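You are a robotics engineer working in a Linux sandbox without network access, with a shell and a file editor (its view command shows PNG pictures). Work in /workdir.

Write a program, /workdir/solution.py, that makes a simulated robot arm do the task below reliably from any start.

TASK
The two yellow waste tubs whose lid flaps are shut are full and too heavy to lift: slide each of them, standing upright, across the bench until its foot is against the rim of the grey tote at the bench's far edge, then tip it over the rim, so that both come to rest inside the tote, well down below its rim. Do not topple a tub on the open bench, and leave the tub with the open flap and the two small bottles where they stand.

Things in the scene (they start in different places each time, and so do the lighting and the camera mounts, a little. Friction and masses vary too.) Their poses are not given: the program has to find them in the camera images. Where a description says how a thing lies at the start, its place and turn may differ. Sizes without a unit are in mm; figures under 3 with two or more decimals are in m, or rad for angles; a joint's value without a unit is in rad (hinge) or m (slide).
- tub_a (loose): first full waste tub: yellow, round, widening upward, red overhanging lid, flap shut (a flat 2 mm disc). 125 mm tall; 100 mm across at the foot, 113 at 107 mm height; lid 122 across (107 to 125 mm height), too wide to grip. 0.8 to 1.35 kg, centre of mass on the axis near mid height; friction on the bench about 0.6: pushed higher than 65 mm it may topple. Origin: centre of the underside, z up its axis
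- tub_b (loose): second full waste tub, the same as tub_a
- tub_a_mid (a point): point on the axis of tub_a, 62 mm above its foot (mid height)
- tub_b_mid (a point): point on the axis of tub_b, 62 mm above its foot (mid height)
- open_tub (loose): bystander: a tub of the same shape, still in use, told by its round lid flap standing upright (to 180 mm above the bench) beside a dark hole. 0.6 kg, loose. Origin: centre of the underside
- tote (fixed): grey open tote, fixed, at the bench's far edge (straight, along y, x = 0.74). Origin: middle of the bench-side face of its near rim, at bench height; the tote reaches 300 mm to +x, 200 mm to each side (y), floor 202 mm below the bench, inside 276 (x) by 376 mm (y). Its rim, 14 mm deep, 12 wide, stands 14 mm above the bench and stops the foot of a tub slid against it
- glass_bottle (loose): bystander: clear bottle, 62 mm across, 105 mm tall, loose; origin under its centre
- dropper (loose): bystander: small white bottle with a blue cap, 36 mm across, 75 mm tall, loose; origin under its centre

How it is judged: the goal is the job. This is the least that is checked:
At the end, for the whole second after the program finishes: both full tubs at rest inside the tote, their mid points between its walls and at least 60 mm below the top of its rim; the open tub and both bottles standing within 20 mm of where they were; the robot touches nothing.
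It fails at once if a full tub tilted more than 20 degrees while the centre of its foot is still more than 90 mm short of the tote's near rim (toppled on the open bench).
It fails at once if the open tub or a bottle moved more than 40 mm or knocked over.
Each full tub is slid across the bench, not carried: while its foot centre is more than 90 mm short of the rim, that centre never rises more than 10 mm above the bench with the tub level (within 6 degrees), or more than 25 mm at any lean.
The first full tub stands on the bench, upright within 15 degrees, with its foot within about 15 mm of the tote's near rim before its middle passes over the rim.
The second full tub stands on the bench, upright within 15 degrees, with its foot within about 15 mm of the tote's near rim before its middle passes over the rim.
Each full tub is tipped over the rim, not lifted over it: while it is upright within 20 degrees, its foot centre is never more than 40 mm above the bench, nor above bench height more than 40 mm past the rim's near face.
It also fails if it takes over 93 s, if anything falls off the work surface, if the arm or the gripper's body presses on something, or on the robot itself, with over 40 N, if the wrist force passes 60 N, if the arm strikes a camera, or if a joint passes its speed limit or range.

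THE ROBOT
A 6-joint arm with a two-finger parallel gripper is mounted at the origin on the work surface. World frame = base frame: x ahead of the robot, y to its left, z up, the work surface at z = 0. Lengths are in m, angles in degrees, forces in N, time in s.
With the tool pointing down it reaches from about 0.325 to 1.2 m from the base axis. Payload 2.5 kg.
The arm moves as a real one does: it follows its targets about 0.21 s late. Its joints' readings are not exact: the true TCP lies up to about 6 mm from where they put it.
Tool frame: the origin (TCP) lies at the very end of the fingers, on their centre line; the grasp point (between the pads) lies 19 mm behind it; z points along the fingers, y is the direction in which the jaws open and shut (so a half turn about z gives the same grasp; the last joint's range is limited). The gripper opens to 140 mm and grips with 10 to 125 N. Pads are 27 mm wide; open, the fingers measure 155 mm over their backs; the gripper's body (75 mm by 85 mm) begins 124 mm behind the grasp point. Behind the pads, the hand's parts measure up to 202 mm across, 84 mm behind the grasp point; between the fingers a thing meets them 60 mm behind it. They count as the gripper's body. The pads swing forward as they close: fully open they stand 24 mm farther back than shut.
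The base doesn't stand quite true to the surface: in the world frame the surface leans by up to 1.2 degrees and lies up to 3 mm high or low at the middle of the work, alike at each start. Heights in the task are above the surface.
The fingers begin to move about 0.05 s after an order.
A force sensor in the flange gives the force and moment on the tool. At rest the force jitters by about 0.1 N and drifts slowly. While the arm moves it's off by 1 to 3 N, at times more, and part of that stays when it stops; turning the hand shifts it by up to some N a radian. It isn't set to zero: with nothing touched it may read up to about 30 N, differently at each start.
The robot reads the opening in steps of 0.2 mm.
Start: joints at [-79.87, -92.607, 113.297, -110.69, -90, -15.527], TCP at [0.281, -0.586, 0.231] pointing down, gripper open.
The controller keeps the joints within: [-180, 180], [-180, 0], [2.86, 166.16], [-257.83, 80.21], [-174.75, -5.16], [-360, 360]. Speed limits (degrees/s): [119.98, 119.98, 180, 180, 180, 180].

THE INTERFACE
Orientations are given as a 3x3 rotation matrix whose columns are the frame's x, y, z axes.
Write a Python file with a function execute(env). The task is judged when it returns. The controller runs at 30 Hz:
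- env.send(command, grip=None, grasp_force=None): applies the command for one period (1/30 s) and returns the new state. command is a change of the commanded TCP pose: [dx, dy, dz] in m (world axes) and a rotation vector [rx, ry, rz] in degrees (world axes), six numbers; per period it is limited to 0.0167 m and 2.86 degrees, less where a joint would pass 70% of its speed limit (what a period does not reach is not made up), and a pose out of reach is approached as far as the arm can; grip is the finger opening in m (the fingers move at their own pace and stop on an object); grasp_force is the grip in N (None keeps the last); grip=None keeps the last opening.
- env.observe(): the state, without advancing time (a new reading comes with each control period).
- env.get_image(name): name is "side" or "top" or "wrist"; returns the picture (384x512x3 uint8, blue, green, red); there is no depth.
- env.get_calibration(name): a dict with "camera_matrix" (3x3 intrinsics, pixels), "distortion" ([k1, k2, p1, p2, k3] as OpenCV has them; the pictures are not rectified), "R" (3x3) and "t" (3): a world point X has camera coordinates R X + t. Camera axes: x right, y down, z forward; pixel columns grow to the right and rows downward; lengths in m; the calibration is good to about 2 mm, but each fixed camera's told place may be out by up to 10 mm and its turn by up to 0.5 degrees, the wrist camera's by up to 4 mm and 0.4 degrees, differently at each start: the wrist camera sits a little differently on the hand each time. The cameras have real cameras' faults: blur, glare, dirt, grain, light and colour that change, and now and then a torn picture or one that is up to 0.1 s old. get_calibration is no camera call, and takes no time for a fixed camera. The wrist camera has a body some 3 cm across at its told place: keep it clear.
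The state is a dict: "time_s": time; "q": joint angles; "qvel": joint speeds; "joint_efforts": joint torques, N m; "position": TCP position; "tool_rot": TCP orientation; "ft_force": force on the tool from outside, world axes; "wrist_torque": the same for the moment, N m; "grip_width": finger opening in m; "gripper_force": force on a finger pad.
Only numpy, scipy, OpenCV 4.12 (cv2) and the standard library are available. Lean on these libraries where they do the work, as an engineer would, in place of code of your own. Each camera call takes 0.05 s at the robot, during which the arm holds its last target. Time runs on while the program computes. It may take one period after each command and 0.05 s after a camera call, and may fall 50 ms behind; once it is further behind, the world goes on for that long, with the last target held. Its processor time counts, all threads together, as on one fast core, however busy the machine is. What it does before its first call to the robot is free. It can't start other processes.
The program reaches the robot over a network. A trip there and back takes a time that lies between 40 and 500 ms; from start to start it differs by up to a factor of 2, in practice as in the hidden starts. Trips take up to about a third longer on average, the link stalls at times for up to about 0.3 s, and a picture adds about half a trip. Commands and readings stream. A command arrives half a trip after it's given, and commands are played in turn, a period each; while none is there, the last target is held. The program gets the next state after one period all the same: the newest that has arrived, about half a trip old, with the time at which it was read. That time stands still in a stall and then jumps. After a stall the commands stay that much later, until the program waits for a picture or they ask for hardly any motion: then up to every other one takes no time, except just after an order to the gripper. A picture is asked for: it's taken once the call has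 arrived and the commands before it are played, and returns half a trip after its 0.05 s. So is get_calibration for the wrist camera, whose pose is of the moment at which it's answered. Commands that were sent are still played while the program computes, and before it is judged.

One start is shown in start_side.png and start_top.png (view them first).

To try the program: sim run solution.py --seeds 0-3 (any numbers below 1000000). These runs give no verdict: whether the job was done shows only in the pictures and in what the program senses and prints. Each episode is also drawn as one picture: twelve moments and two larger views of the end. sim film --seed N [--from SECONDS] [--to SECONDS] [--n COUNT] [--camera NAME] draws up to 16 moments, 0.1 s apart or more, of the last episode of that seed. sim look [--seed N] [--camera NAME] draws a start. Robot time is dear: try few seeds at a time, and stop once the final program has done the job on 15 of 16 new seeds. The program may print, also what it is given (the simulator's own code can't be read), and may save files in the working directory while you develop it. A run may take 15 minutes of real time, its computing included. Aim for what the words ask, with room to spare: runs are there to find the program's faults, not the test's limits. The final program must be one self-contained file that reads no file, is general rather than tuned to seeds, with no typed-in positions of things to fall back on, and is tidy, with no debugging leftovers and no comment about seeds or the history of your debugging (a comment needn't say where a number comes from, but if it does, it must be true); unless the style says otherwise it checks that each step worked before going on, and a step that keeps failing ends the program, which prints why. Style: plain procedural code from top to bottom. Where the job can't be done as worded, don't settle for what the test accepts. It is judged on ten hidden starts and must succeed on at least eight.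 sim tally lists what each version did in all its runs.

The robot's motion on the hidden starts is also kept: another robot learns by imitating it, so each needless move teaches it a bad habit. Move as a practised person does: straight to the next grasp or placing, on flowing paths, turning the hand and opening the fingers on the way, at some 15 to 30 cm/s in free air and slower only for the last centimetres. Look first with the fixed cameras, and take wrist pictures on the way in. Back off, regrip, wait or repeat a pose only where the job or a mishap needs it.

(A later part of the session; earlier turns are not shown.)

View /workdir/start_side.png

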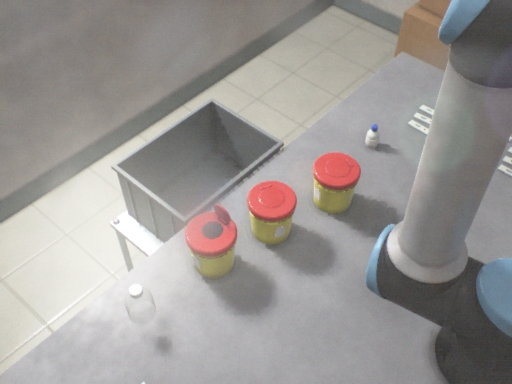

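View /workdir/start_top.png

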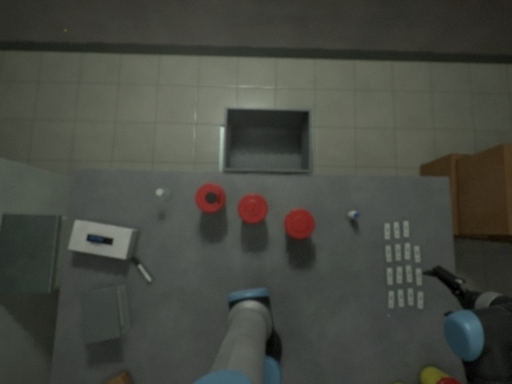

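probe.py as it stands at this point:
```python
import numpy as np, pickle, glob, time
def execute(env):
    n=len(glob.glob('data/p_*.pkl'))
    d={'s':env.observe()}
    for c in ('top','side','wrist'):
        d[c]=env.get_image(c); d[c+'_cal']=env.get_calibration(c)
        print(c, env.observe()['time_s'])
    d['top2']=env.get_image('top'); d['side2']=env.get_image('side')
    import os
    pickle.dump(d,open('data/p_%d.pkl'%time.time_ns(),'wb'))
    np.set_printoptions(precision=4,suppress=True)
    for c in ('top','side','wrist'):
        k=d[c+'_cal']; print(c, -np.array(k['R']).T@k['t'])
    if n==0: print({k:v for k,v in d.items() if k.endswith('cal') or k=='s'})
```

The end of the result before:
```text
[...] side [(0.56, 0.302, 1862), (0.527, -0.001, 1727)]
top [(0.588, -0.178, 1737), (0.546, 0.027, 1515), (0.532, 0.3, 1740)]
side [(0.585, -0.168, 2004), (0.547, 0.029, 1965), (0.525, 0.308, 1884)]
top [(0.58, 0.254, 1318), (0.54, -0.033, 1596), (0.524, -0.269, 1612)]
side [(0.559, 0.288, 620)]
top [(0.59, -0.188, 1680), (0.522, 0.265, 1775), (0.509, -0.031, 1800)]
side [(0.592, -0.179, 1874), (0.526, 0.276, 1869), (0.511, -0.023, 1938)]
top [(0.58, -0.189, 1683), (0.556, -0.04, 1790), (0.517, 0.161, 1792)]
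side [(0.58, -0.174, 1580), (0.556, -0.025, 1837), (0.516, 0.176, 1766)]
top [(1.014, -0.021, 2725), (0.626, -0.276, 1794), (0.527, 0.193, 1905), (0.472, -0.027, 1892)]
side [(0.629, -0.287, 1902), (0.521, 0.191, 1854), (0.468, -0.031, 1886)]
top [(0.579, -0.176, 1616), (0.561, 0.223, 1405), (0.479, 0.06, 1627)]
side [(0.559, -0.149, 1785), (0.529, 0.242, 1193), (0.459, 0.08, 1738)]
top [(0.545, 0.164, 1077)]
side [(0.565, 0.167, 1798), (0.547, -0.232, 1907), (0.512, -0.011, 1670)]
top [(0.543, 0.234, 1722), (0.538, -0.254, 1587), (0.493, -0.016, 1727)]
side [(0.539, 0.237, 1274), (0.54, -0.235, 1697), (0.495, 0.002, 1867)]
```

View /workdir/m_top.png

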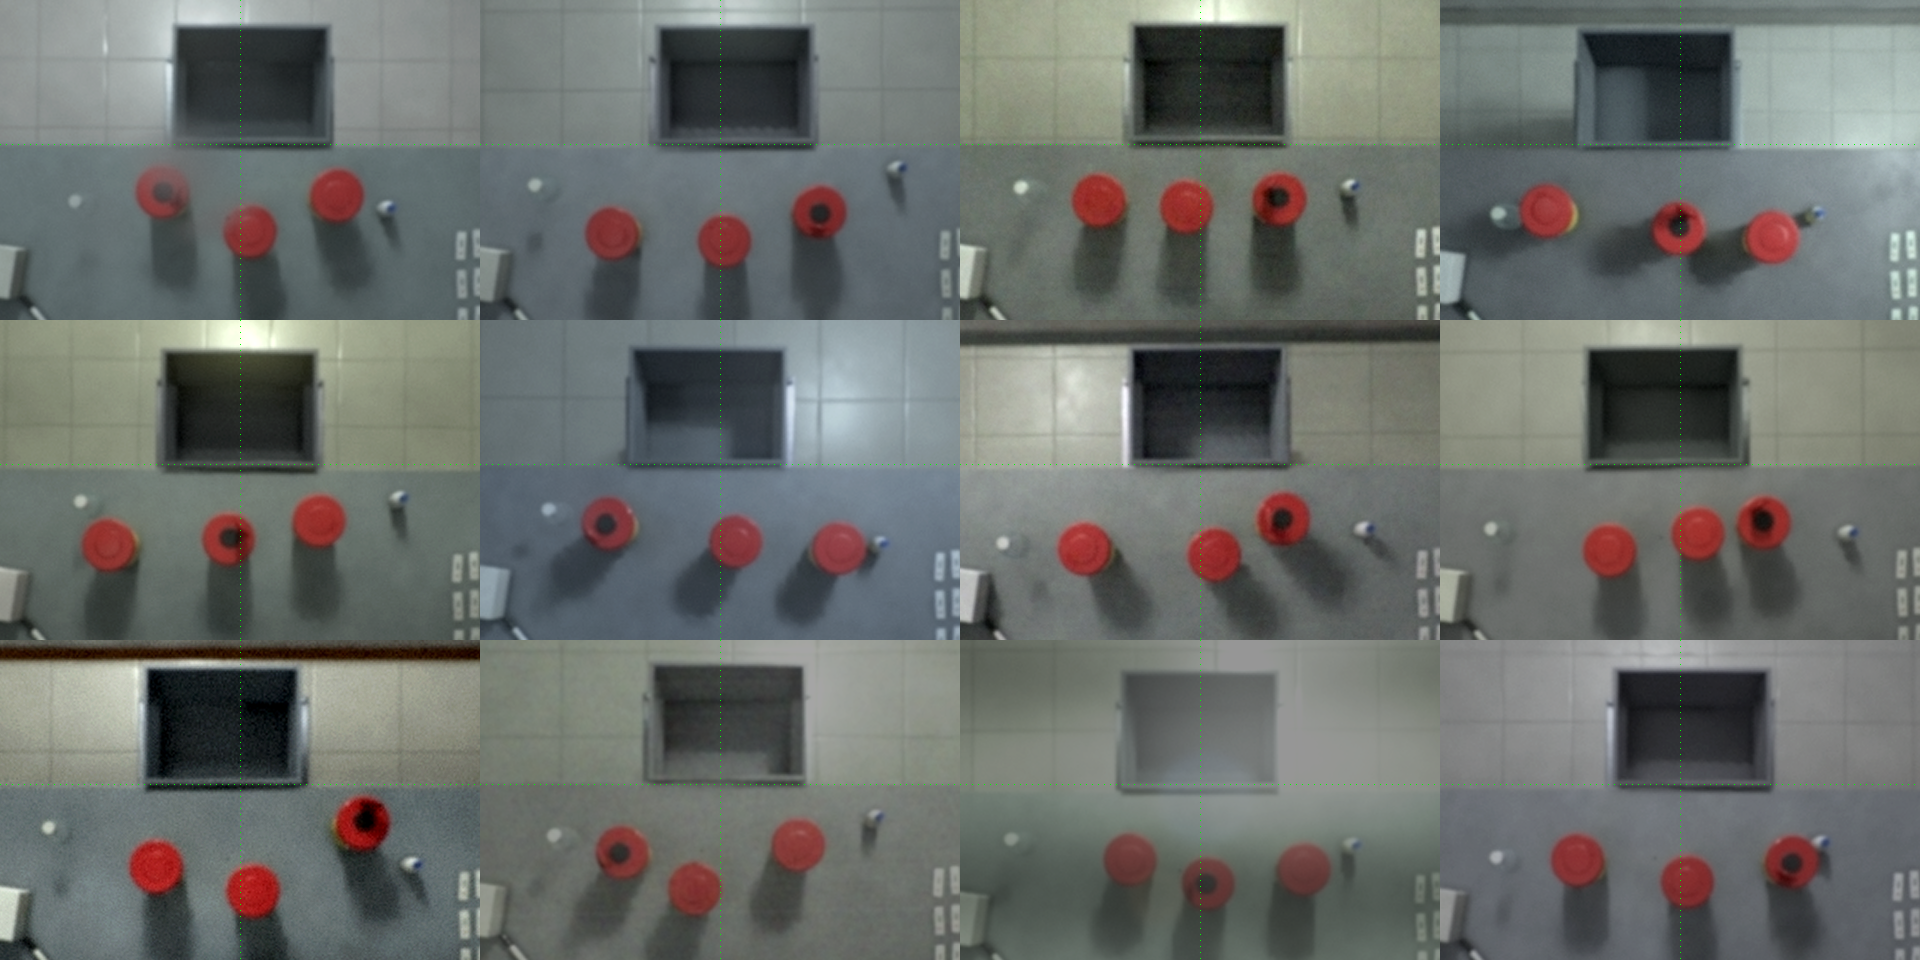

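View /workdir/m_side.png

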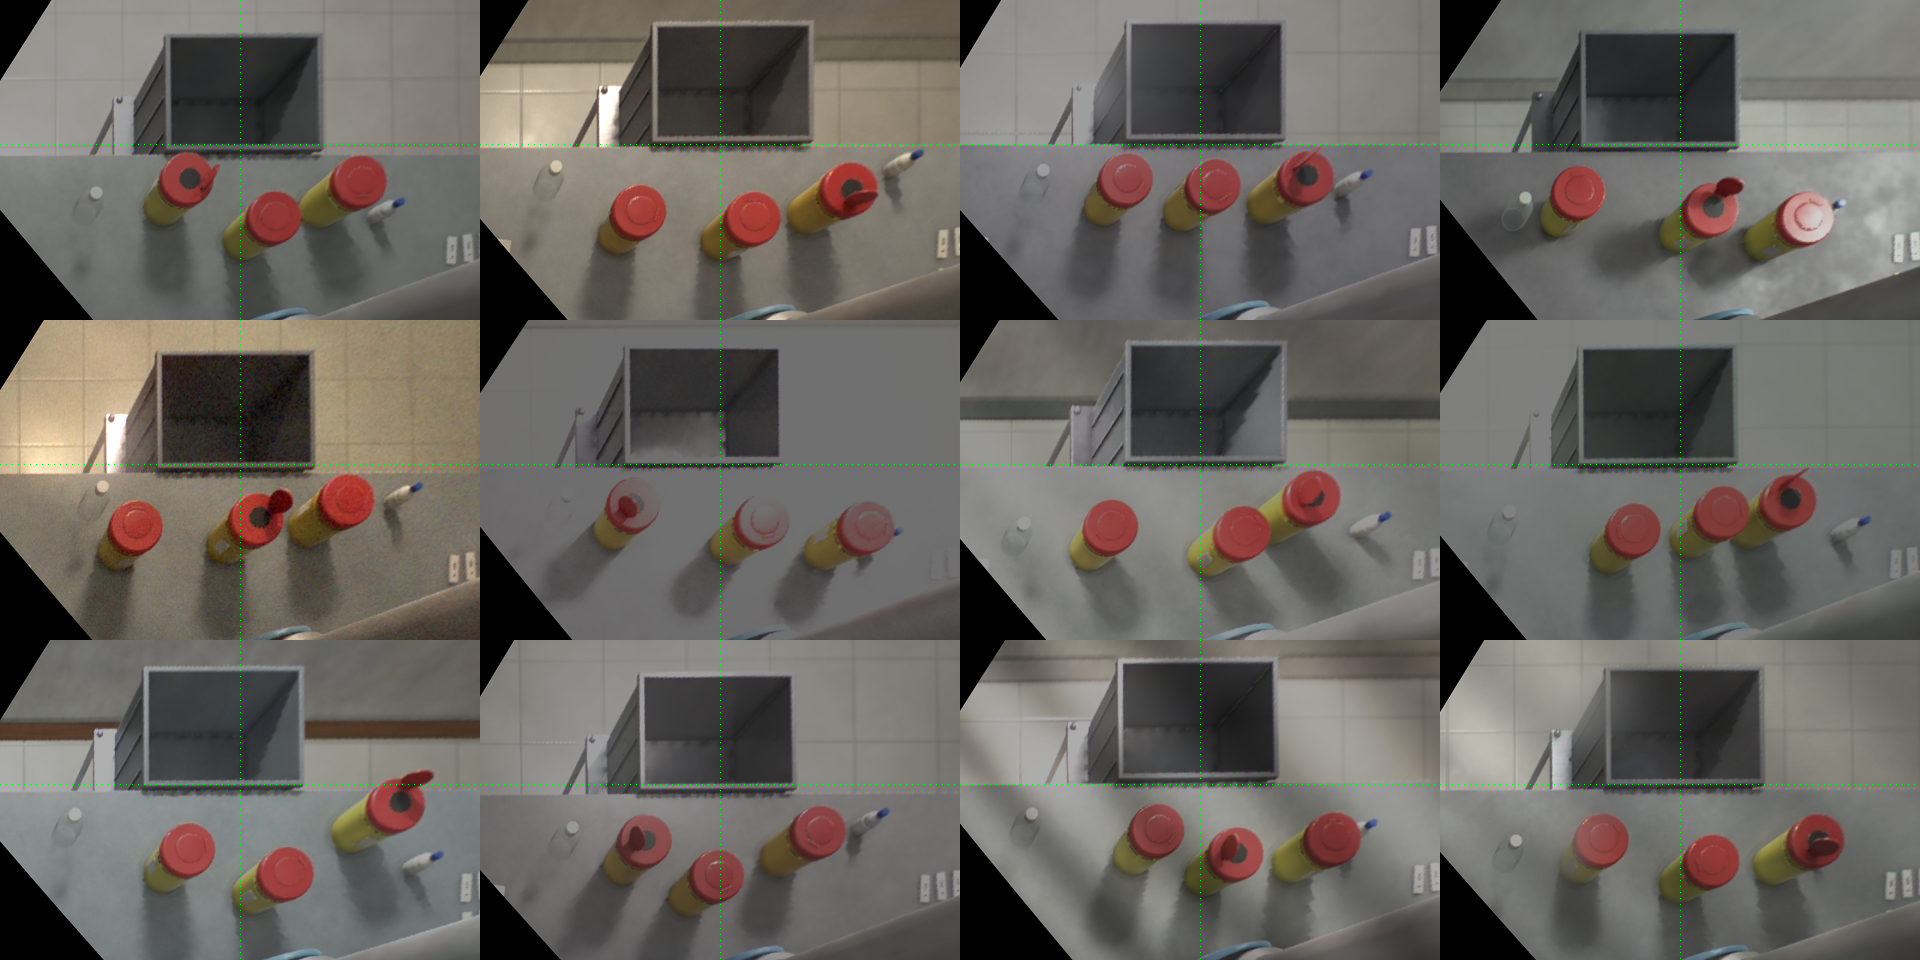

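```bash
cd /workdir; cat > probe.py <<'E'
import pickle, time
def execute(env):
    d={}
    for c in ('top','side'):
        d[c]=env.get_image(c); d[c+'_cal']=env.get_calibration(c)
    pickle.dump(d,open('data/p_%d.pkl'%time.time_ns(),'wb'))
E
sim run probe.py --seeds 12-35 | tail -3
cat > kin.py <<'E'
import numpy as np
from scipy.optimize import least_squares
from scipy.spatial.transform import Rotation as Ro
d=[.1807,0,0,.17415,.11985,.11655+.243];a=[0,-.6127,-.57155,0,0,0];al=[90,0,0,90,-90,0]
def fk(q):
    T=np.diag([-1.,-1,1,1])
    for i in range(6):
        c,s=np.cos(q[i]),np.sin(q[i]);ca,sa=np.cos(np.radians(al[i])),np.sin(np.radians(al[i]))
        T=T@np.array([[c,-s*ca,s*sa,a[i]*c],[s,c*ca,-c*sa,a[i]*s],[0,sa,ca,d[i]],[0,0,0,1]])
    return T
q0=np.radians([-79.87,-92.607,113.297,-110.69,-90,-15.527]);print(fk(q0).round(3))
for tilt in (12,16,20):
  for x,y,z,h in ((.37,0,.035,0),(.37,0,.2,0),(.39,0,.035,0),(.42,0,.035,0),(.385,0.05,.035,-25),(.385,-.05,.035,25),(.55,.36,.035,-80),(.55,-.36,.035,80)):
    R=Ro.from_euler('ZYX',[h,-tilt,180],degrees=True).as_matrix()
    f=lambda q:np.r_[fk(q)[:3,3]-[x,y,z],(fk(q)[:3,:3]-R).ravel()]
    r=least_squares(f,np.radians([-20,-100,140,-130,-90,-20]));print(tilt,x,y,z,h,np.degrees(r.x).round(),round(r.cost,6))
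E
python kin.py
```

```text
seed 35: ran (1.54 s)
  peaks (forces smoothed over 0.04 s; joint_speed as a share of its limit): {'wrist_N': 0.03, 'joint_speed': 0.0}
24 run
[[-0.901 -0.433  0.     0.282]
 [-0.433  0.901 -0.    -0.586]
 [-0.    -0.    -1.     0.231]
 [ 0.     0.     0.     1.   ]]
12 0.37 0 0.035 0 [ -36. -126.  159. -133.  -83. -126.] 0.0
12 0.37 0 0.2 0 [ -36. -137.  144. -107.  -83. -126.] 0.0
12 0.39 0 0.035 0 [ -34. -121.  157. -137.  -83. -123.] 0.0
12 0.42 0 0.035 0 [ -30. -114.  155. -141.  -84. -120.] 0.0
12 0.385 0.05 0.035 -25 [ -18. -117.  157. -141.  -92.  -83.] 0.0
12 0.385 -0.05 0.035 25 [ -47. -120.  156. -129.  -79. -161.] 0.0
12 0.55 0.36 0.035 -80 [  24.  -78.  121. -130. -102.   15.] 0.0
12 0.55 -0.36 0.035 80 [ -54.  -79.  120. -123.  -81. -224.] 0.0
16 0.37 0 0.035 0 [ -40. -131.  161. -132.  -80. -129.] 0.0
16 0.37 0 0.2 0 [ -40. -142.  146. -107.  -80. -129.] 0.0
16 0.39 0 0.035 0 [ -37. -125.  160. -138.  -81. -126.] 0.0
16 0.42 0 0.035 0 [ -33. -117.  158. -144.  -81. -122.] 0.0
16 0.385 0.05 0.035 -25 [ -17. -119.  159. -146.  -92.  -82.] 0.0
16 0.385 -0.05 0.035 25 [ -52. -124.  157. -128.  -74. -166.] 0.0
16 0.55 0.36 0.035 -80 [  26.  -77.  119. -128. -105.   17.] 0.0
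16 0.55 -0.36 0.035 80 [ -55.  -78.  119. -120.  -79. -226.] 0.0
20 0.37 0 0.035 0 [ -45. -138.  164. -130.  -76. -133.] 0.0
20 0.37 0 0.2 0 [ -45. -147.  148. -105.  -76. -133.] 0.0
20 0.39 0 0.035 0 [ -41. -130.  163. -138.  -77. -129.] 0.0
20 0.42 0 0.035 0 [ -36. -120.  161. -147.  -78. -124.] 0.0
20 0.385 0.05 0.035 -25 [ -16. -120.  162. -151.  -93.  -82.] 0.0
20 0.385 -0.05 0.035 25 [ -57. -127.  159. -125.  -70. -172.] 0.0
20 0.55 0.36 0.035 -80 [  28.  -75.  118. -126. -109.   19.] 0.0
20 0.55 -0.36 0.035 80 [ -56.  -76.  117. -116.  -76. -228.] 0.0
```

```bash
cd /workdir; cat > per.py <<'E'
import cv2
import numpy as np
from scipy.optimize import least_squares

RIM_X = 0.74
RIM_Z = 0.014
TOTE_LENGTH = 0.300
TOTE_HALF = 0.200
TOTE_WALL = 0.012
LID_R = 0.061
LID_LOW = 0.107
LID_TOP = 0.125
GLASS_TOP = 0.105
DROPPER_TOP = 0.075

CELL = 0.0025
MAP_X = np.arange(0.36, 1.10, CELL)
MAP_Y = np.arange(-0.56, 0.56, CELL)


def make_view(image, calibration):
    """An undistorted, white-balanced picture with its 3x4 projection matrix."""
    k = np.asarray(calibration["camera_matrix"])
    image = cv2.undistort(image, k, np.asarray(calibration["distortion"])).astype(np.float32)
    image /= np.median(image[::4, ::4], axis=(0, 1)) + 1.0
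    return image, k @ np.column_stack([calibration["R"], calibration["t"]])


def plan_map(view, z, shift=(0.0, 0.0)):
    """The picture laid onto the level plane at height z: rows are MAP_X, columns MAP_Y."""
    image, projection = view
    grid = np.array([[0, CELL, MAP_X[0] + shift[0]], [CELL, 0, MAP_Y[0] + shift[1]], [0, 0, z], [0, 0, 1]])
    return cv2.warpPerspective(image, projection @ grid, (len(MAP_Y), len(MAP_X)),
                               flags=cv2.INTER_LINEAR | cv2.WARP_INVERSE_MAP, borderValue=(1, 1, 1))


def redness(image):
    blue, green, red = cv2.split(image)
    return (red - np.maximum(green, blue)) / (red + green + 0.2)


def ring_mean(layer, inner, outer):
    """Mean of a map over a ring around each cell."""
    steps = np.arange(-int(outer / CELL), int(outer / CELL) + 1) * CELL
    radius = np.hypot(*np.meshgrid(steps, steps))
    kernel = ((radius >= inner) & (radius <= outer)).astype(np.float32)
    return cv2.filter2D(layer, -1, kernel / kernel.sum())


def distance_map(point):
    return np.hypot(MAP_X[:, None] - point[0], MAP_Y[None, :] - point[1])


def peak(score, allowed):
    """Place and value of the highest allowed cell of a map."""
    row, column = np.unravel_index(np.argmax(np.where(allowed, score, -np.inf)), score.shape)
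    return np.array([MAP_X[row], MAP_Y[column]]), float(score[row, column])


def find_tote(view):
    """The tote's origin as one camera sees it: the rim is a frame lighter than the inside."""
    grey = np.log(plan_map(view, RIM_Z).mean(axis=2) + 0.1)
    along = np.clip(cv2.Sobel(grey, -1, 0, 1) / 8, -0.06, 0.06)
    across = np.clip(cv2.Sobel(grey, -1, 1, 0) / 8, -0.06, 0.06)
    length, half, wall = (round(v / CELL) for v in (TOTE_LENGTH, TOTE_HALF, TOTE_WALL))
    ends = cv2.blur(along, (2 * half - 19, 1))
    sides = cv2.blur(across, (1, length - 19))
    score = (np.roll(ends, wall - length, 0) - np.roll(ends, -wall, 0)
             + np.roll(sides, (-length // 2, wall - half), (0, 1)) - np.roll(sides, (-length // 2, half - wall), (0, 1)))
    return peak(score, (abs(MAP_X - RIM_X) < 0.03)[:, None] & (abs(MAP_Y) < 0.3)[None, :])
E
cat > a2.py <<'E'
import pickle,glob,time
from per import *
np.set_printoptions(precision=3,suppress=True,linewidth=200)
D=[pickle.load(open(f,'rb')) for f in sorted(glob.glob('data/p_*'))]
for i,d in enumerate(D):
    V=[make_view(d[n],d[n+'_cal']) for n in ('top','side')]
    T=[find_tote(v) for v in V]
    out=[]
    for v,(t,_),z in zip(V,T,(.122,.119)):
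        r=redness(plan_map(v,z,t-[RIM_X,T[0][0][1]]))
        r=np.clip(r,0,None)
        s=ring_mean(r,.04,.06)-ring_mean(r,.063,.075)
        al=(MAP_X<RIM_X)[:,None]&(MAP_X>.42)[:,None]&(MAP_Y<1); L=[]
        for k in range(4):
            p,sc=peak(s,al); al=al&(distance_map(p)>.11); L.append((*p,sc))
        L=np.array(L); out.append((L[:3][np.argsort(L[:3,1])],L[3,2]))
    print(i,T[0][0],round(T[0][1],2),T[1][0],round(T[1][1],2),'diff',((out[1][0]-out[0][0])[:,:2]*1000).round().ravel(),out[0][0][:,2],round(out[0][1],2),out[1][0][:,2],round(out[1][1],2))
E
python a2.py
```

```text
0 [ 0.745 -0.025] 0.23 [ 0.728 -0.018] 0.24 diff [ 2. 10.  5.  7.  2.  5.] [0.34  0.293 0.195] 0.0 [0.323 0.344 0.305] 0.0
1 [ 0.745 -0.038] 0.23 [ 0.748 -0.033] 0.24 diff [ 3. -2.  3.  2.  3.  5.] [0.349 0.322 0.296] 0.0 [0.327 0.328 0.33 ] 0.0
2 [ 0.75  -0.025] 0.24 [ 0.753 -0.018] 0.24 diff [3. 2. 2. 0. 0. 2.] [0.36  0.349 0.35 ] 0.0 [0.268 0.272 0.246] 0.0
3 [0.735 0.082] 0.18 [0.733 0.047] 0.24 diff [-3. 32.  3. 27.  3. 27.] [0.314 0.345 0.333] 0.0 [0.136 0.243 0.342] 0.03
4 [ 0.738 -0.   ] 0.24 [0.73 0.01] 0.24 diff [ 7. -5.  5. -5.  2. -2.] [0.359 0.352 0.335] 0.01 [0.344 0.307 0.328] 0.02
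5 [0.745 0.027] 0.18 [0.745 0.04 ] 0.21 diff [ 0. -2. -2.  0. -2.  0.] [0.277 0.3   0.282] 0.0 [0.145 0.106 0.119] 0.01
6 [ 0.743 -0.005] 0.2 [ 0.75  -0.015] 0.23 diff [-2. 15. -5. 15. -3. 20.] [0.382 0.366 0.35 ] 0.0 [0.269 0.277 0.297] 0.0
7 [0.743 0.042] 0.23 [0.743 0.055] 0.24 diff [ 5. -2.  5.  0.  2.  2.] [0.355 0.341 0.342] 0.0 [0.275 0.258 0.286] 0.0
8 [0.743 0.047] 0.24 [0.738 0.04 ] 0.24 diff [5. 0. 3. 2. 0. 5.] [0.559 0.505 0.487] 0.0 [0.252 0.317 0.306] 0.01
9 [ 0.753 -0.02 ] 0.18 [0.725 0.005] 0.22 diff [10. -2. 10. -7.  5. -5.] [0.253 0.268 0.262] 0.0 [0.239 0.249 0.204] 0.0
10 [ 0.733 -0.   ] 0.14 [0.758 0.005] 0.24 diff [ 0. -5. -3. -2. -3.  0.] [0.176 0.182 0.189] 0.0 [0.269 0.26  0.246] 0.0
11 [ 0.74  -0.028] 0.22 [ 0.74  -0.013] 0.24 diff [5. 2. 5. 0. 2. 0.] [0.339 0.322 0.307] 0.0 [0.289 0.33  0.241] 0.0
12 [0.743 0.05 ] 0.19 [0.745 0.055] 0.24 diff [ 2. -2.  0. -5.  0. -5.] [0.318 0.319 0.293] 0.0 [0.155 0.172 0.263] 0.02
13 [ 0.743 -0.008] 0.19 [ 0.75  -0.013] 0.22 diff [-2.  2. -3.  2. -5.  5.] [0.282 0.316 0.308] 0.0 [0.144 0.131 0.098] 0.05
14 [0.743 0.035] 0.19 [0.73 0.04] 0.22 diff [3. 2. 3. 2. 5. 0.] [0.289 0.315 0.293] 0.0 [0.228 0.167 0.221] 0.0
15 [0.755 0.047] 0.19 [0.728 0.042] 0.24 diff [10.  2.  7.  2.  8.  0.] [0.274 0.297 0.316] 0.0 [0.301 0.262 0.207] 0.05
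16 [ 0.73  -0.045] 0.2 [ 0.74 -0.04] 0.24 diff [  0. -17.  -2. -12.  -2. -10.] [0.355 0.349 0.332] 0.0 [0.288 0.3   0.296] 0.0
17 [ 0.738 -0.018] 0.18 [ 0.75  -0.013] 0.23 diff [3. 0. 0. 0. 0. 0.] [0.28  0.334 0.33 ] 0.0 [0.16  0.163 0.211] 0.0
18 [0.748 0.02 ] 0.18 [0.738 0.037] 0.21 diff [ 2. -2.  0. -2.  0.  0.] [0.268 0.289 0.274] 0.0 [0.14  0.154 0.092] 0.0
19 [0.753 0.055] 0.2 [0.755 0.05 ] 0.24 diff [ 2. -2.  3.  2.  3.  7.] [0.358 0.351 0.335] 0.01 [0.285 0.291 0.233] 0.01
20 [0.745 0.01 ] 0.18 [0.735 0.025] 0.23 diff [ 8. -2.  5. -5.  0.  0.] [0.342 0.35  0.345] 0.01 [0.29  0.258 0.301] 0.02
21 [ 0.745 -0.013] 0.21 [ 0.753 -0.003] 0.24 diff [ 3. -2.  0.  0. -3.  0.] [0.351 0.346 0.34 ] 0.0 [0.304 0.33  0.308] 0.0
22 [0.758 0.017] 0.2 [0.723 0.02 ] 0.23 diff [10.  0. 12. -2. 10. -5.] [0.331 0.325 0.31 ] 0.0 [0.258 0.247 0.18 ] 0.0
23 [ 0.738 -0.023] 0.2 [ 0.735 -0.025] 0.24 diff [ 2. 10.  2. 10.  0. 10.] [0.338 0.294 0.316] 0.0 [0.3   0.294 0.325] 0.0
24 [0.738 0.005] 0.2 [ 0.753 -0.015] 0.23 diff [ 0.  5. -2.  7.  0. 10.] [0.412 0.406 0.401] 0.0 [0.309 0.344 0.262] 0.0
25 [ 0.733 -0.028] 0.2 [ 0.745 -0.028] 0.24 diff [ 0.  5. -2.  5. -8.  5.] [0.325 0.344 0.332] 0.0 [0.182 0.182 0.129] 0.01
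26 [ 0.735 -0.06 ] 0.18 [ 0.738 -0.053] 0.23 diff [-3. -2.  3.  0.  0.  2.] [0.278 0.319 0.304] 0.0 [0.256 0.227 0.252] 0.01
27 [ 0.75 -0.04] 0.21 [ 0.728 -0.013] 0.23 diff [  2. -17.   5. -17.   5. -17.] [0.35  0.346 0.321] 0.0 [0.311 0.278 0.287] 0.0
28 [ 0.743 -0.   ] 0.23 [0.725 0.017] 0.23 diff [ 5.  0.  5.  0.  7. -2.] [0.384 0.377 0.378] 0.0 [0.264 0.265 0.16 ] 0.0
29 [ 0.735 -0.018] 0.18 [ 0.75  -0.005] 0.24 diff [ 3. -5.  0. -2.  3.  2.] [0.347 0.353 0.35 ] 0.0 [0.222 0.228 0.216] 0.0
30 [ 0.755 -0.048] 0.23 [ 0.735 -0.05 ] 0.24 diff [ 5. -2.  2. -2.  2. -2.] [0.353 0.332 0.342] 0.0 [0.177 0.154 0.143] 0.0
31 [0.74  0.065] 0.24 [0.733 0.052] 0.24 diff [ 3. 15.  5. 15.  5. 17.] [0.471 0.413 0.38 ] 0.0 [0.264 0.31  0.34 ] 0.03
32 [0.743 0.005] 0.19 [0.728 0.017] 0.23 diff [ 5. -2.  5. -5.  2. -5.] [0.358 0.337 0.331] 0.0 [0.249 0.261 0.242] 0.0
33 [0.745 0.02 ] 0.19 [0.743 0.02 ] 0.24 diff [ 5.  0.  2. -2.  0.  2.] [0.385 0.383 0.359] 0.0 [0.27  0.292 0.195] 0.0
34 [0.743 0.05 ] 0.2 [0.735 0.04 ] 0.24 diff [ 3. 15.  3. 17.  5. 20.] [0.344 0.332 0.337] 0.0 [0.303 0.338 0.262] 0.0
35 [ 0.745 -0.005] 0.21 [0.725 0.005] 0.24 diff [10.  2.  7.  2.  8.  0.] [0.335 0.332 0.326] 0.0 [0.28  0.276 0.232] 0.0
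```

```bash
cd /workdir; cat >> per.py <<'E'


def lid_score(view, shift=(0.0, 0.0)):
    red = np.maximum(redness(plan_map(view, LID_TOP - 0.004, shift)), 0)
    return ring_mean(red, 0.040, LID_R - 0.001) - ring_mean(red, LID_R + 0.002, 0.075)


def cell(point):
    return round((point[0] - MAP_X[0]) / CELL), round((point[1] - MAP_Y[0]) / CELL)


def hole_darkness(view, lid, shift):
    """How much darker the middle of a lid is than its edge, in the red channel."""
    red = plan_map(view, LID_TOP, shift)[..., 2]
    radius = distance_map(lid)
    return 1 - np.percentile(red[radius < 0.025], 25) / np.median(red[(radius > 0.040) & (radius < 0.055)])


def cap_score(view, z, radius, colour, shift):
    """How well each cell matches a round cap that stands out all round from its background."""
    layer = colour(plan_map(view, z, shift))
    smooth = ring_mean(layer, 0, 0.6 * radius)
    reach = round((radius + 0.010) / CELL)
    ring = np.zeros((2 * reach + 1,) * 2, np.uint8)
    cv2.circle(ring, (reach, reach), reach, 1)
    return np.maximum(smooth - cv2.dilate(smooth, ring), 0)


def whiteness(image):
    return np.log(image.min(axis=2) + 0.3)


def blueness(image):
    blue, green, red = cv2.split(image)
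    return (blue - np.maximum(green, red)) / (blue + green + 0.4)


def survey(top, side):
    on_bench = ((MAP_X > 0.42) & (MAP_X < RIM_X))[:, None] & (abs(MAP_Y) < 0.52)[None, :]
    score, allowed, lids = lid_score(top), on_bench, []
    for _ in range(3):
        lid, strength = peak(score, allowed)
        allowed = allowed & (distance_map(lid) > 1.8 * LID_R)
        lids.append(lid)
    score, n = lid_score(side), 16
    match = sum(score[r - n:r + n + 1, c - n:c + n + 1] for r, c in map(cell, lids))
    apart = (np.array(np.unravel_index(np.argmax(match), match.shape)) - n) * CELL
    (tote_top, _), (tote_side, tote_strength) = find_tote(top), find_tote(side)
    top_shift = np.array([(tote_top[0] + tote_side[0] - apart[0]) / 2 - RIM_X, -apart[1] / 2])
    views = [(top, top_shift), (side, top_shift + apart)]
    lids = [lid - top_shift for lid in lids]
    tote_y = tote_side[1] - apart[1] / 2
    dark = [[hole_darkness(v, lid, s) for v, s in views] for lid in lids]
    free = on_bench & np.all([distance_map(lid) > LID_R + 0.01 for lid in lids], axis=0)
    out = []
    for z, radius, colour in ((GLASS_TOP, 0.015, whiteness), (DROPPER_TOP - 0.006, 0.009, blueness)):
        maps = [cv2.GaussianBlur(cap_score(v, z, radius, colour, s), (0, 0), 1.5) for v, s in views]
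        score = (np.sqrt(maps[0]) + np.sqrt(maps[1])) ** 2
        p, s1 = peak(score, free)
        p2, s2 = peak(score, free & (distance_map(p) > .04))
        out.append((p, s1, [float(m[cell(p)]) for m in maps], p2, s2))
    return lids, tote_y, dark, out, top_shift
E
cat > a3.py <<'E'
import pickle,glob,time
from per import *
np.set_printoptions(precision=3,suppress=True,linewidth=200)
D=[pickle.load(open(f,'rb')) for f in sorted(glob.glob('data/p_*'))]
M=[];S=[]
for i,d in enumerate(D):
    t=time.process_time()
    V=[make_view(d[n],d[n+'_cal']) for n in ('top','side')]
    lids,ty,dark,out,sh=survey(*V)
    t=time.process_time()-t
    k=np.argsort(-np.sum(dark,1))
    print(i,'%.2f'%t,np.array(dark)[k].round(2).ravel(),*[(p,round(s,2),np.round(m,2),p2,round(s2,2)) for p,s,m,p2,s2 in out])
    o=np.clip(plan_map(V[0],.1,sh)*110,0,255).astype('u1')
    for p,r,c in [(lids[k[0]],24,(0,255,255)),(lids[k[1]],24,(0,255,0)),(lids[k[2]],24,(0,255,0)),(out[0][0],12,(255,255,0)),(out[1][0],8,(255,0,255)),((.74,ty),3,(0,0,255))]:
        cv2.circle(o,cell(p)[::-1],r,c,1)
    M.append(o[:170][::-1,::-1]); S.append((lids[k[1]],lids[k[2]],lids[k[0]],out[0][0],out[1][0],ty))
pickle.dump(S,open('scenes.pkl','wb'))
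cv2.imwrite('m_top.png',np.vstack([np.hstack(M[i:i+4]) for i in range(0,36,4)]))
E
python a3.py | sed 's/array//g'
```

View /workdir/m_top.png

```text
0 0.10 [ 0.35  0.61 -0.02 -0.01 -0.07 -0.01] (([0.585, 0.385]), 0.57, ([0.13, 0.16]), ([ 0.578, -0.325]), 0.27) (([ 0.575, -0.353]), 0.25, ([0.05, 0.08]), ([0.718, 0.042]), 0.02)
1 0.10 [ 0.66  0.64 -0.03 -0.   -0.03 -0.  ] (([0.625, 0.432]), 0.8, ([0.21, 0.19]), ([ 0.67, -0.4 ]), 0.19) (([ 0.673, -0.435]), 0.24, ([0.05, 0.07]), ([0.715, 0.037]), 0.02)
2 0.09 [ 0.75  0.63  0.    0.02 -0.01  0.02] (([0.61 , 0.417]), 0.8, ([0.3 , 0.12]), ([ 0.62 , -0.338]), 0.26) (([ 0.62 , -0.365]), 0.3, ([0.06, 0.09]), ([0.645, 0.212]), 0.02)
3 0.10 [ 0.72  0.53 -0.01  0.04 -0.01  0.03] (([0.568, 0.417]), 1.19, ([0.3 , 0.29]), ([0.468, 0.055]), 0.11) (([ 0.57 , -0.338]), 0.21, ([0.05, 0.06]), ([ 0.54, -0.29]), 0.01)
4 0.09 [ 0.69  0.65 -0.01  0.05 -0.01  0.04] (([0.64 , 0.372]), 0.78, ([0.26, 0.14]), ([0.5, 0.1]), 0.32) (([ 0.655, -0.388]), 0.22, ([0.04, 0.07]), ([ 0.688, -0.043]), 0.01)
5 0.09 [ 0.62  0.2  -0.04  0.   -0.04  0.  ] (([0.61 , 0.402]), 0.31, ([0.22, 0.01]), ([ 0.543, -0.36 ]), 0.12) (([ 0.535, -0.39 ]), 0.12, ([0.04, 0.02]), ([ 0.58, -0.31]), 0.01)
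6 0.10 [ 0.72  0.36 -0.02  0.01 -0.03  0.  ] (([0.535, 0.462]), 0.5, ([0.27, 0.03]), ([ 0.57 , -0.365]), 0.29) (([ 0.57 , -0.405]), 0.23, ([0.05, 0.07]), ([ 0.61, -0.25]), 0.07)
7 0.10 [ 0.8   0.69 -0.04 -0.   -0.04 -0.  ] (([0.57 , 0.445]), 0.47, ([0.27, 0.03]), ([ 0.565, -0.373]), 0.23) (([ 0.565, -0.41 ]), 0.27, ([0.05, 0.08]), ([ 0.72 , -0.045]), 0.01)
8 0.09 [ 0.96  0.64 -0.03  0.01 -0.05 -0.01] (([0.618, 0.442]), 0.88, ([0.33, 0.13]), ([ 0.54 , -0.393]), 0.37) (([ 0.535, -0.428]), 0.24, ([0.07, 0.05]), ([0.72 , 0.077]), 0.02)
9 0.09 [ 0.6   0.46  0.01  0.05 -0.01  0.03] (([0.595, 0.392]), 0.52, ([0.16, 0.1 ]), ([ 0.648, -0.343]), 0.09) (([ 0.645, -0.365]), 0.18, ([0.03, 0.06]), ([0.533, 0.035]), 0.05)
10 0.09 [ 0.45  0.53  0.02  0.05 -0.01  0.08] (([0.6 , 0.44]), 0.44, ([0.16, 0.07]), ([ 0.595, -0.343]), 0.07) (([ 0.595, -0.375]), 0.2, ([0.02, 0.09]), ([0.618, 0.135]), 0.02)
11 0.09 [ 0.64  0.53 -0.03  0.02 -0.04 -0.02] (([0.553, 0.432]), 0.87, ([0.24, 0.2 ]), ([ 0.593, -0.31 ]), 0.21) (([ 0.59 , -0.338]), 0.06, ([0.06, 0.  ]), ([0.72 , 0.097]), 0.01)
12 0.10 [ 0.77  0.62 -0.07  0.09 -0.02 -0.02] (([0.673, 0.365]), 0.95, ([0.22, 0.26]), ([0.7  , 0.285]), 0.04) (([ 0.665, -0.335]), 0.13, ([0.04, 0.02]), ([0.533, 0.19 ]), 0.06)
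13 0.09 [0.69 0.57 0.02 0.   0.01 0.  ] (([0.655, 0.38 ]), 0.26, ([0.26, 0.  ]), ([ 0.578, -0.4  ]), 0.13) (([ 0.573, -0.433]), 0.18, ([0.04, 0.05]), ([ 0.723, -0.023]), 0.01)
14 0.10 [ 0.62  0.53 -0.    0.01 -0.02  0.02] (([0.585, 0.4  ]), 0.93, ([0.24, 0.22]), ([0.458, 0.085]), 0.22) (([ 0.62 , -0.403]), 0.3, ([0.06, 0.09]), ([ 0.553, -0.03 ]), 0.03)
15 0.10 [ 0.7   0.73  0.02  0.05 -0.    0.03] (([0.663, 0.445]), 0.73, ([0.23, 0.14]), ([0.47 , 0.247]), 0.19) (([ 0.665, -0.378]), 0.25, ([0.04, 0.09]), ([ 0.6  , -0.195]), 0.02)
16 0.10 [ 0.69  0.65  0.01  0.01 -0.01  0.01] (([0.603, 0.412]), 0.64, ([0.23, 0.1 ]), ([ 0.565, -0.395]), 0.22) (([ 0.563, -0.435]), 0.21, ([0.05, 0.06]), ([ 0.733, -0.013]), 0.02)
17 0.09 [ 0.66  0.51 -0.01  0.01 -0.01  0.  ] (([0.558, 0.4  ]), 0.66, ([0.21, 0.13]), ([ 0.6  , -0.345]), 0.04) (([ 0.598, -0.373]), 0.19, ([0.03, 0.07]), ([0.543, 0.24 ]), 0.03)
18 0.09 [ 0.6   0.35 -0.02 -0.   -0.03  0.  ] (([0.61, 0.42]), 0.32, ([0.21, 0.01]), ([ 0.625, -0.355]), 0.15) (([ 0.62 , -0.385]), 0.27, ([0.06, 0.08]), ([0.65, 0.27]), 0.01)
19 0.10 [ 0.68  0.6  -0.01  0.02 -0.02  0.  ] (([0.583, 0.42 ]), 0.68, ([0.3 , 0.08]), ([ 0.57, -0.32]), 0.26) (([ 0.573, -0.36 ]), 0.14, ([0.  , 0.11]), ([0.628, 0.247]), 0.01)
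20 0.09 [ 0.66  0.61 -0.03 -0.01 -0.05 -0.  ] (([0.628, 0.382]), 0.64, ([0.28, 0.07]), ([0.473, 0.077]), 0.26) (([ 0.605, -0.375]), 0.23, ([0.05, 0.07]), ([0.72 , 0.305]), 0.01)
21 0.09 [0.72 0.49 0.03 0.04 0.01 0.04] (([0.553, 0.36 ]), 1.02, ([0.27, 0.24]), ([ 0.625, -0.4  ]), 0.2) (([ 0.625, -0.435]), 0.25, ([0.05, 0.07]), ([ 0.56 , -0.328]), 0.06)
22 0.10 [ 0.73  0.61 -0.04 -0.   -0.04 -0.  ] (([0.56 , 0.437]), 0.36, ([0.21, 0.02]), ([ 0.588, -0.34 ]), 0.11) (([ 0.583, -0.37 ]), 0.23, ([0.05, 0.06]), ([0.72, 0.02]), 0.02)
23 0.10 [ 0.62  0.53 -0.01 -0.   -0.03 -0.01] (([0.543, 0.41 ]), 0.9, ([0.3 , 0.16]), ([ 0.553, -0.353]), 0.34) (([ 0.553, -0.388]), 0.26, ([0.06, 0.08]), ([0.735, 0.257]), 0.01)
24 0.09 [ 0.84  0.68  0.01  0.02 -0.02  0.03] (([0.598, 0.425]), 1.25, ([0.37, 0.26]), ([ 0.56, -0.38]), 0.35) (([ 0.558, -0.418]), 0.28, ([0.06, 0.08]), ([0.715, 0.055]), 0.01)
25 0.09 [ 0.68  0.45  0.    0.   -0.03  0.  ] (([0.593, 0.42 ]), 0.33, ([0.27, 0.  ]), ([ 0.59, -0.33]), 0.21) (([ 0.59, -0.36]), 0.17, ([0.03, 0.05]), ([ 0.673, -0.205]), 0.04)
26 0.09 [ 0.61  0.56 -0.01  0.06 -0.02  0.06] (([0.585, 0.397]), 0.84, ([0.24, 0.18]), ([ 0.56, -0.37]), 0.1) (([ 0.555, -0.408]), 0.12, ([0.01, 0.07]), ([0.555, 0.16 ]), 0.1)
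27 0.10 [ 0.67  0.67 -0.03 -0.01 -0.03 -0.01] (([0.573, 0.41 ]), 0.88, ([0.29, 0.16]), ([ 0.598, -0.365]), 0.3) (([ 0.598, -0.4  ]), 0.26, ([0.06, 0.07]), ([0.718, 0.04 ]), 0.01)
28 0.09 [ 0.73  0.62 -0.03  0.   -0.02 -0.01] (([0.508, 0.45 ]), 0.65, ([0.26, 0.09]), ([ 0.59 , -0.415]), 0.28) (([ 0.585, -0.448]), 0.22, ([0.05, 0.06]), ([0.72, 0.12]), 0.01)
29 0.09 [ 0.68  0.48 -0.    0.02 -0.03  0.01] (([0.59, 0.44]), 0.94, ([0.22, 0.25]), ([ 0.633, -0.373]), 0.1) (([ 0.63 , -0.403]), 0.16, ([0.04, 0.04]), ([ 0.64 , -0.245]), 0.07)
30 0.09 [ 0.67  0.43 -0.03  0.   -0.04 -0.  ] (([0.538, 0.407]), 0.3, ([0.27, 0.  ]), ([ 0.583, -0.38 ]), 0.23) (([ 0.578, -0.41 ]), 0.07, ([0.07, 0.  ]), ([ 0.498, -0.265]), 0.01)
31 0.09 [ 0.77  0.62 -0.03 -0.01 -0.04 -0.  ] (([0.638, 0.39 ]), 0.79, ([0.27, 0.14]), ([ 0.598, -0.36 ]), 0.36) (([ 0.595, -0.398]), 0.3, ([0.07, 0.08]), ([ 0.485, -0.213]), 0.01)
32 0.09 [ 0.7   0.49 -0.01  0.04 -0.03 -0.01] (([0.623, 0.425]), 0.6, ([0.3 , 0.05]), ([ 0.675, -0.38 ]), 0.29) (([ 0.678, -0.413]), 0.25, ([0.06, 0.07]), ([ 0.715, -0.018]), 0.01)
33 0.09 [ 0.83  0.73 -0.01  0.   -0.04  0.  ] (([0.53 , 0.397]), 0.48, ([0.23, 0.04]), ([ 0.655, -0.368]), 0.16) (([ 0.655, -0.403]), 0.29, ([0.07, 0.07]), ([0.723, 0.317]), 0.01)
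34 0.09 [ 0.65  0.5  -0.03 -0.01 -0.03 -0.01] (([0.545, 0.367]), 1.08, ([0.28, 0.26]), ([ 0.6, -0.4]), 0.25) (([ 0.598, -0.438]), 0.27, ([0.05, 0.09]), ([ 0.605, -0.028]), 0.01)
35 0.09 [ 0.64  0.46 -0.    0.01 -0.03 -0.  ] (([0.575, 0.422]), 0.62, ([0.22, 0.1 ]), ([ 0.585, -0.383]), 0.21) (([ 0.575, -0.41 ]), 0.07, ([0.07, 0.  ]), ([0.695, 0.045]), 0.01)
```

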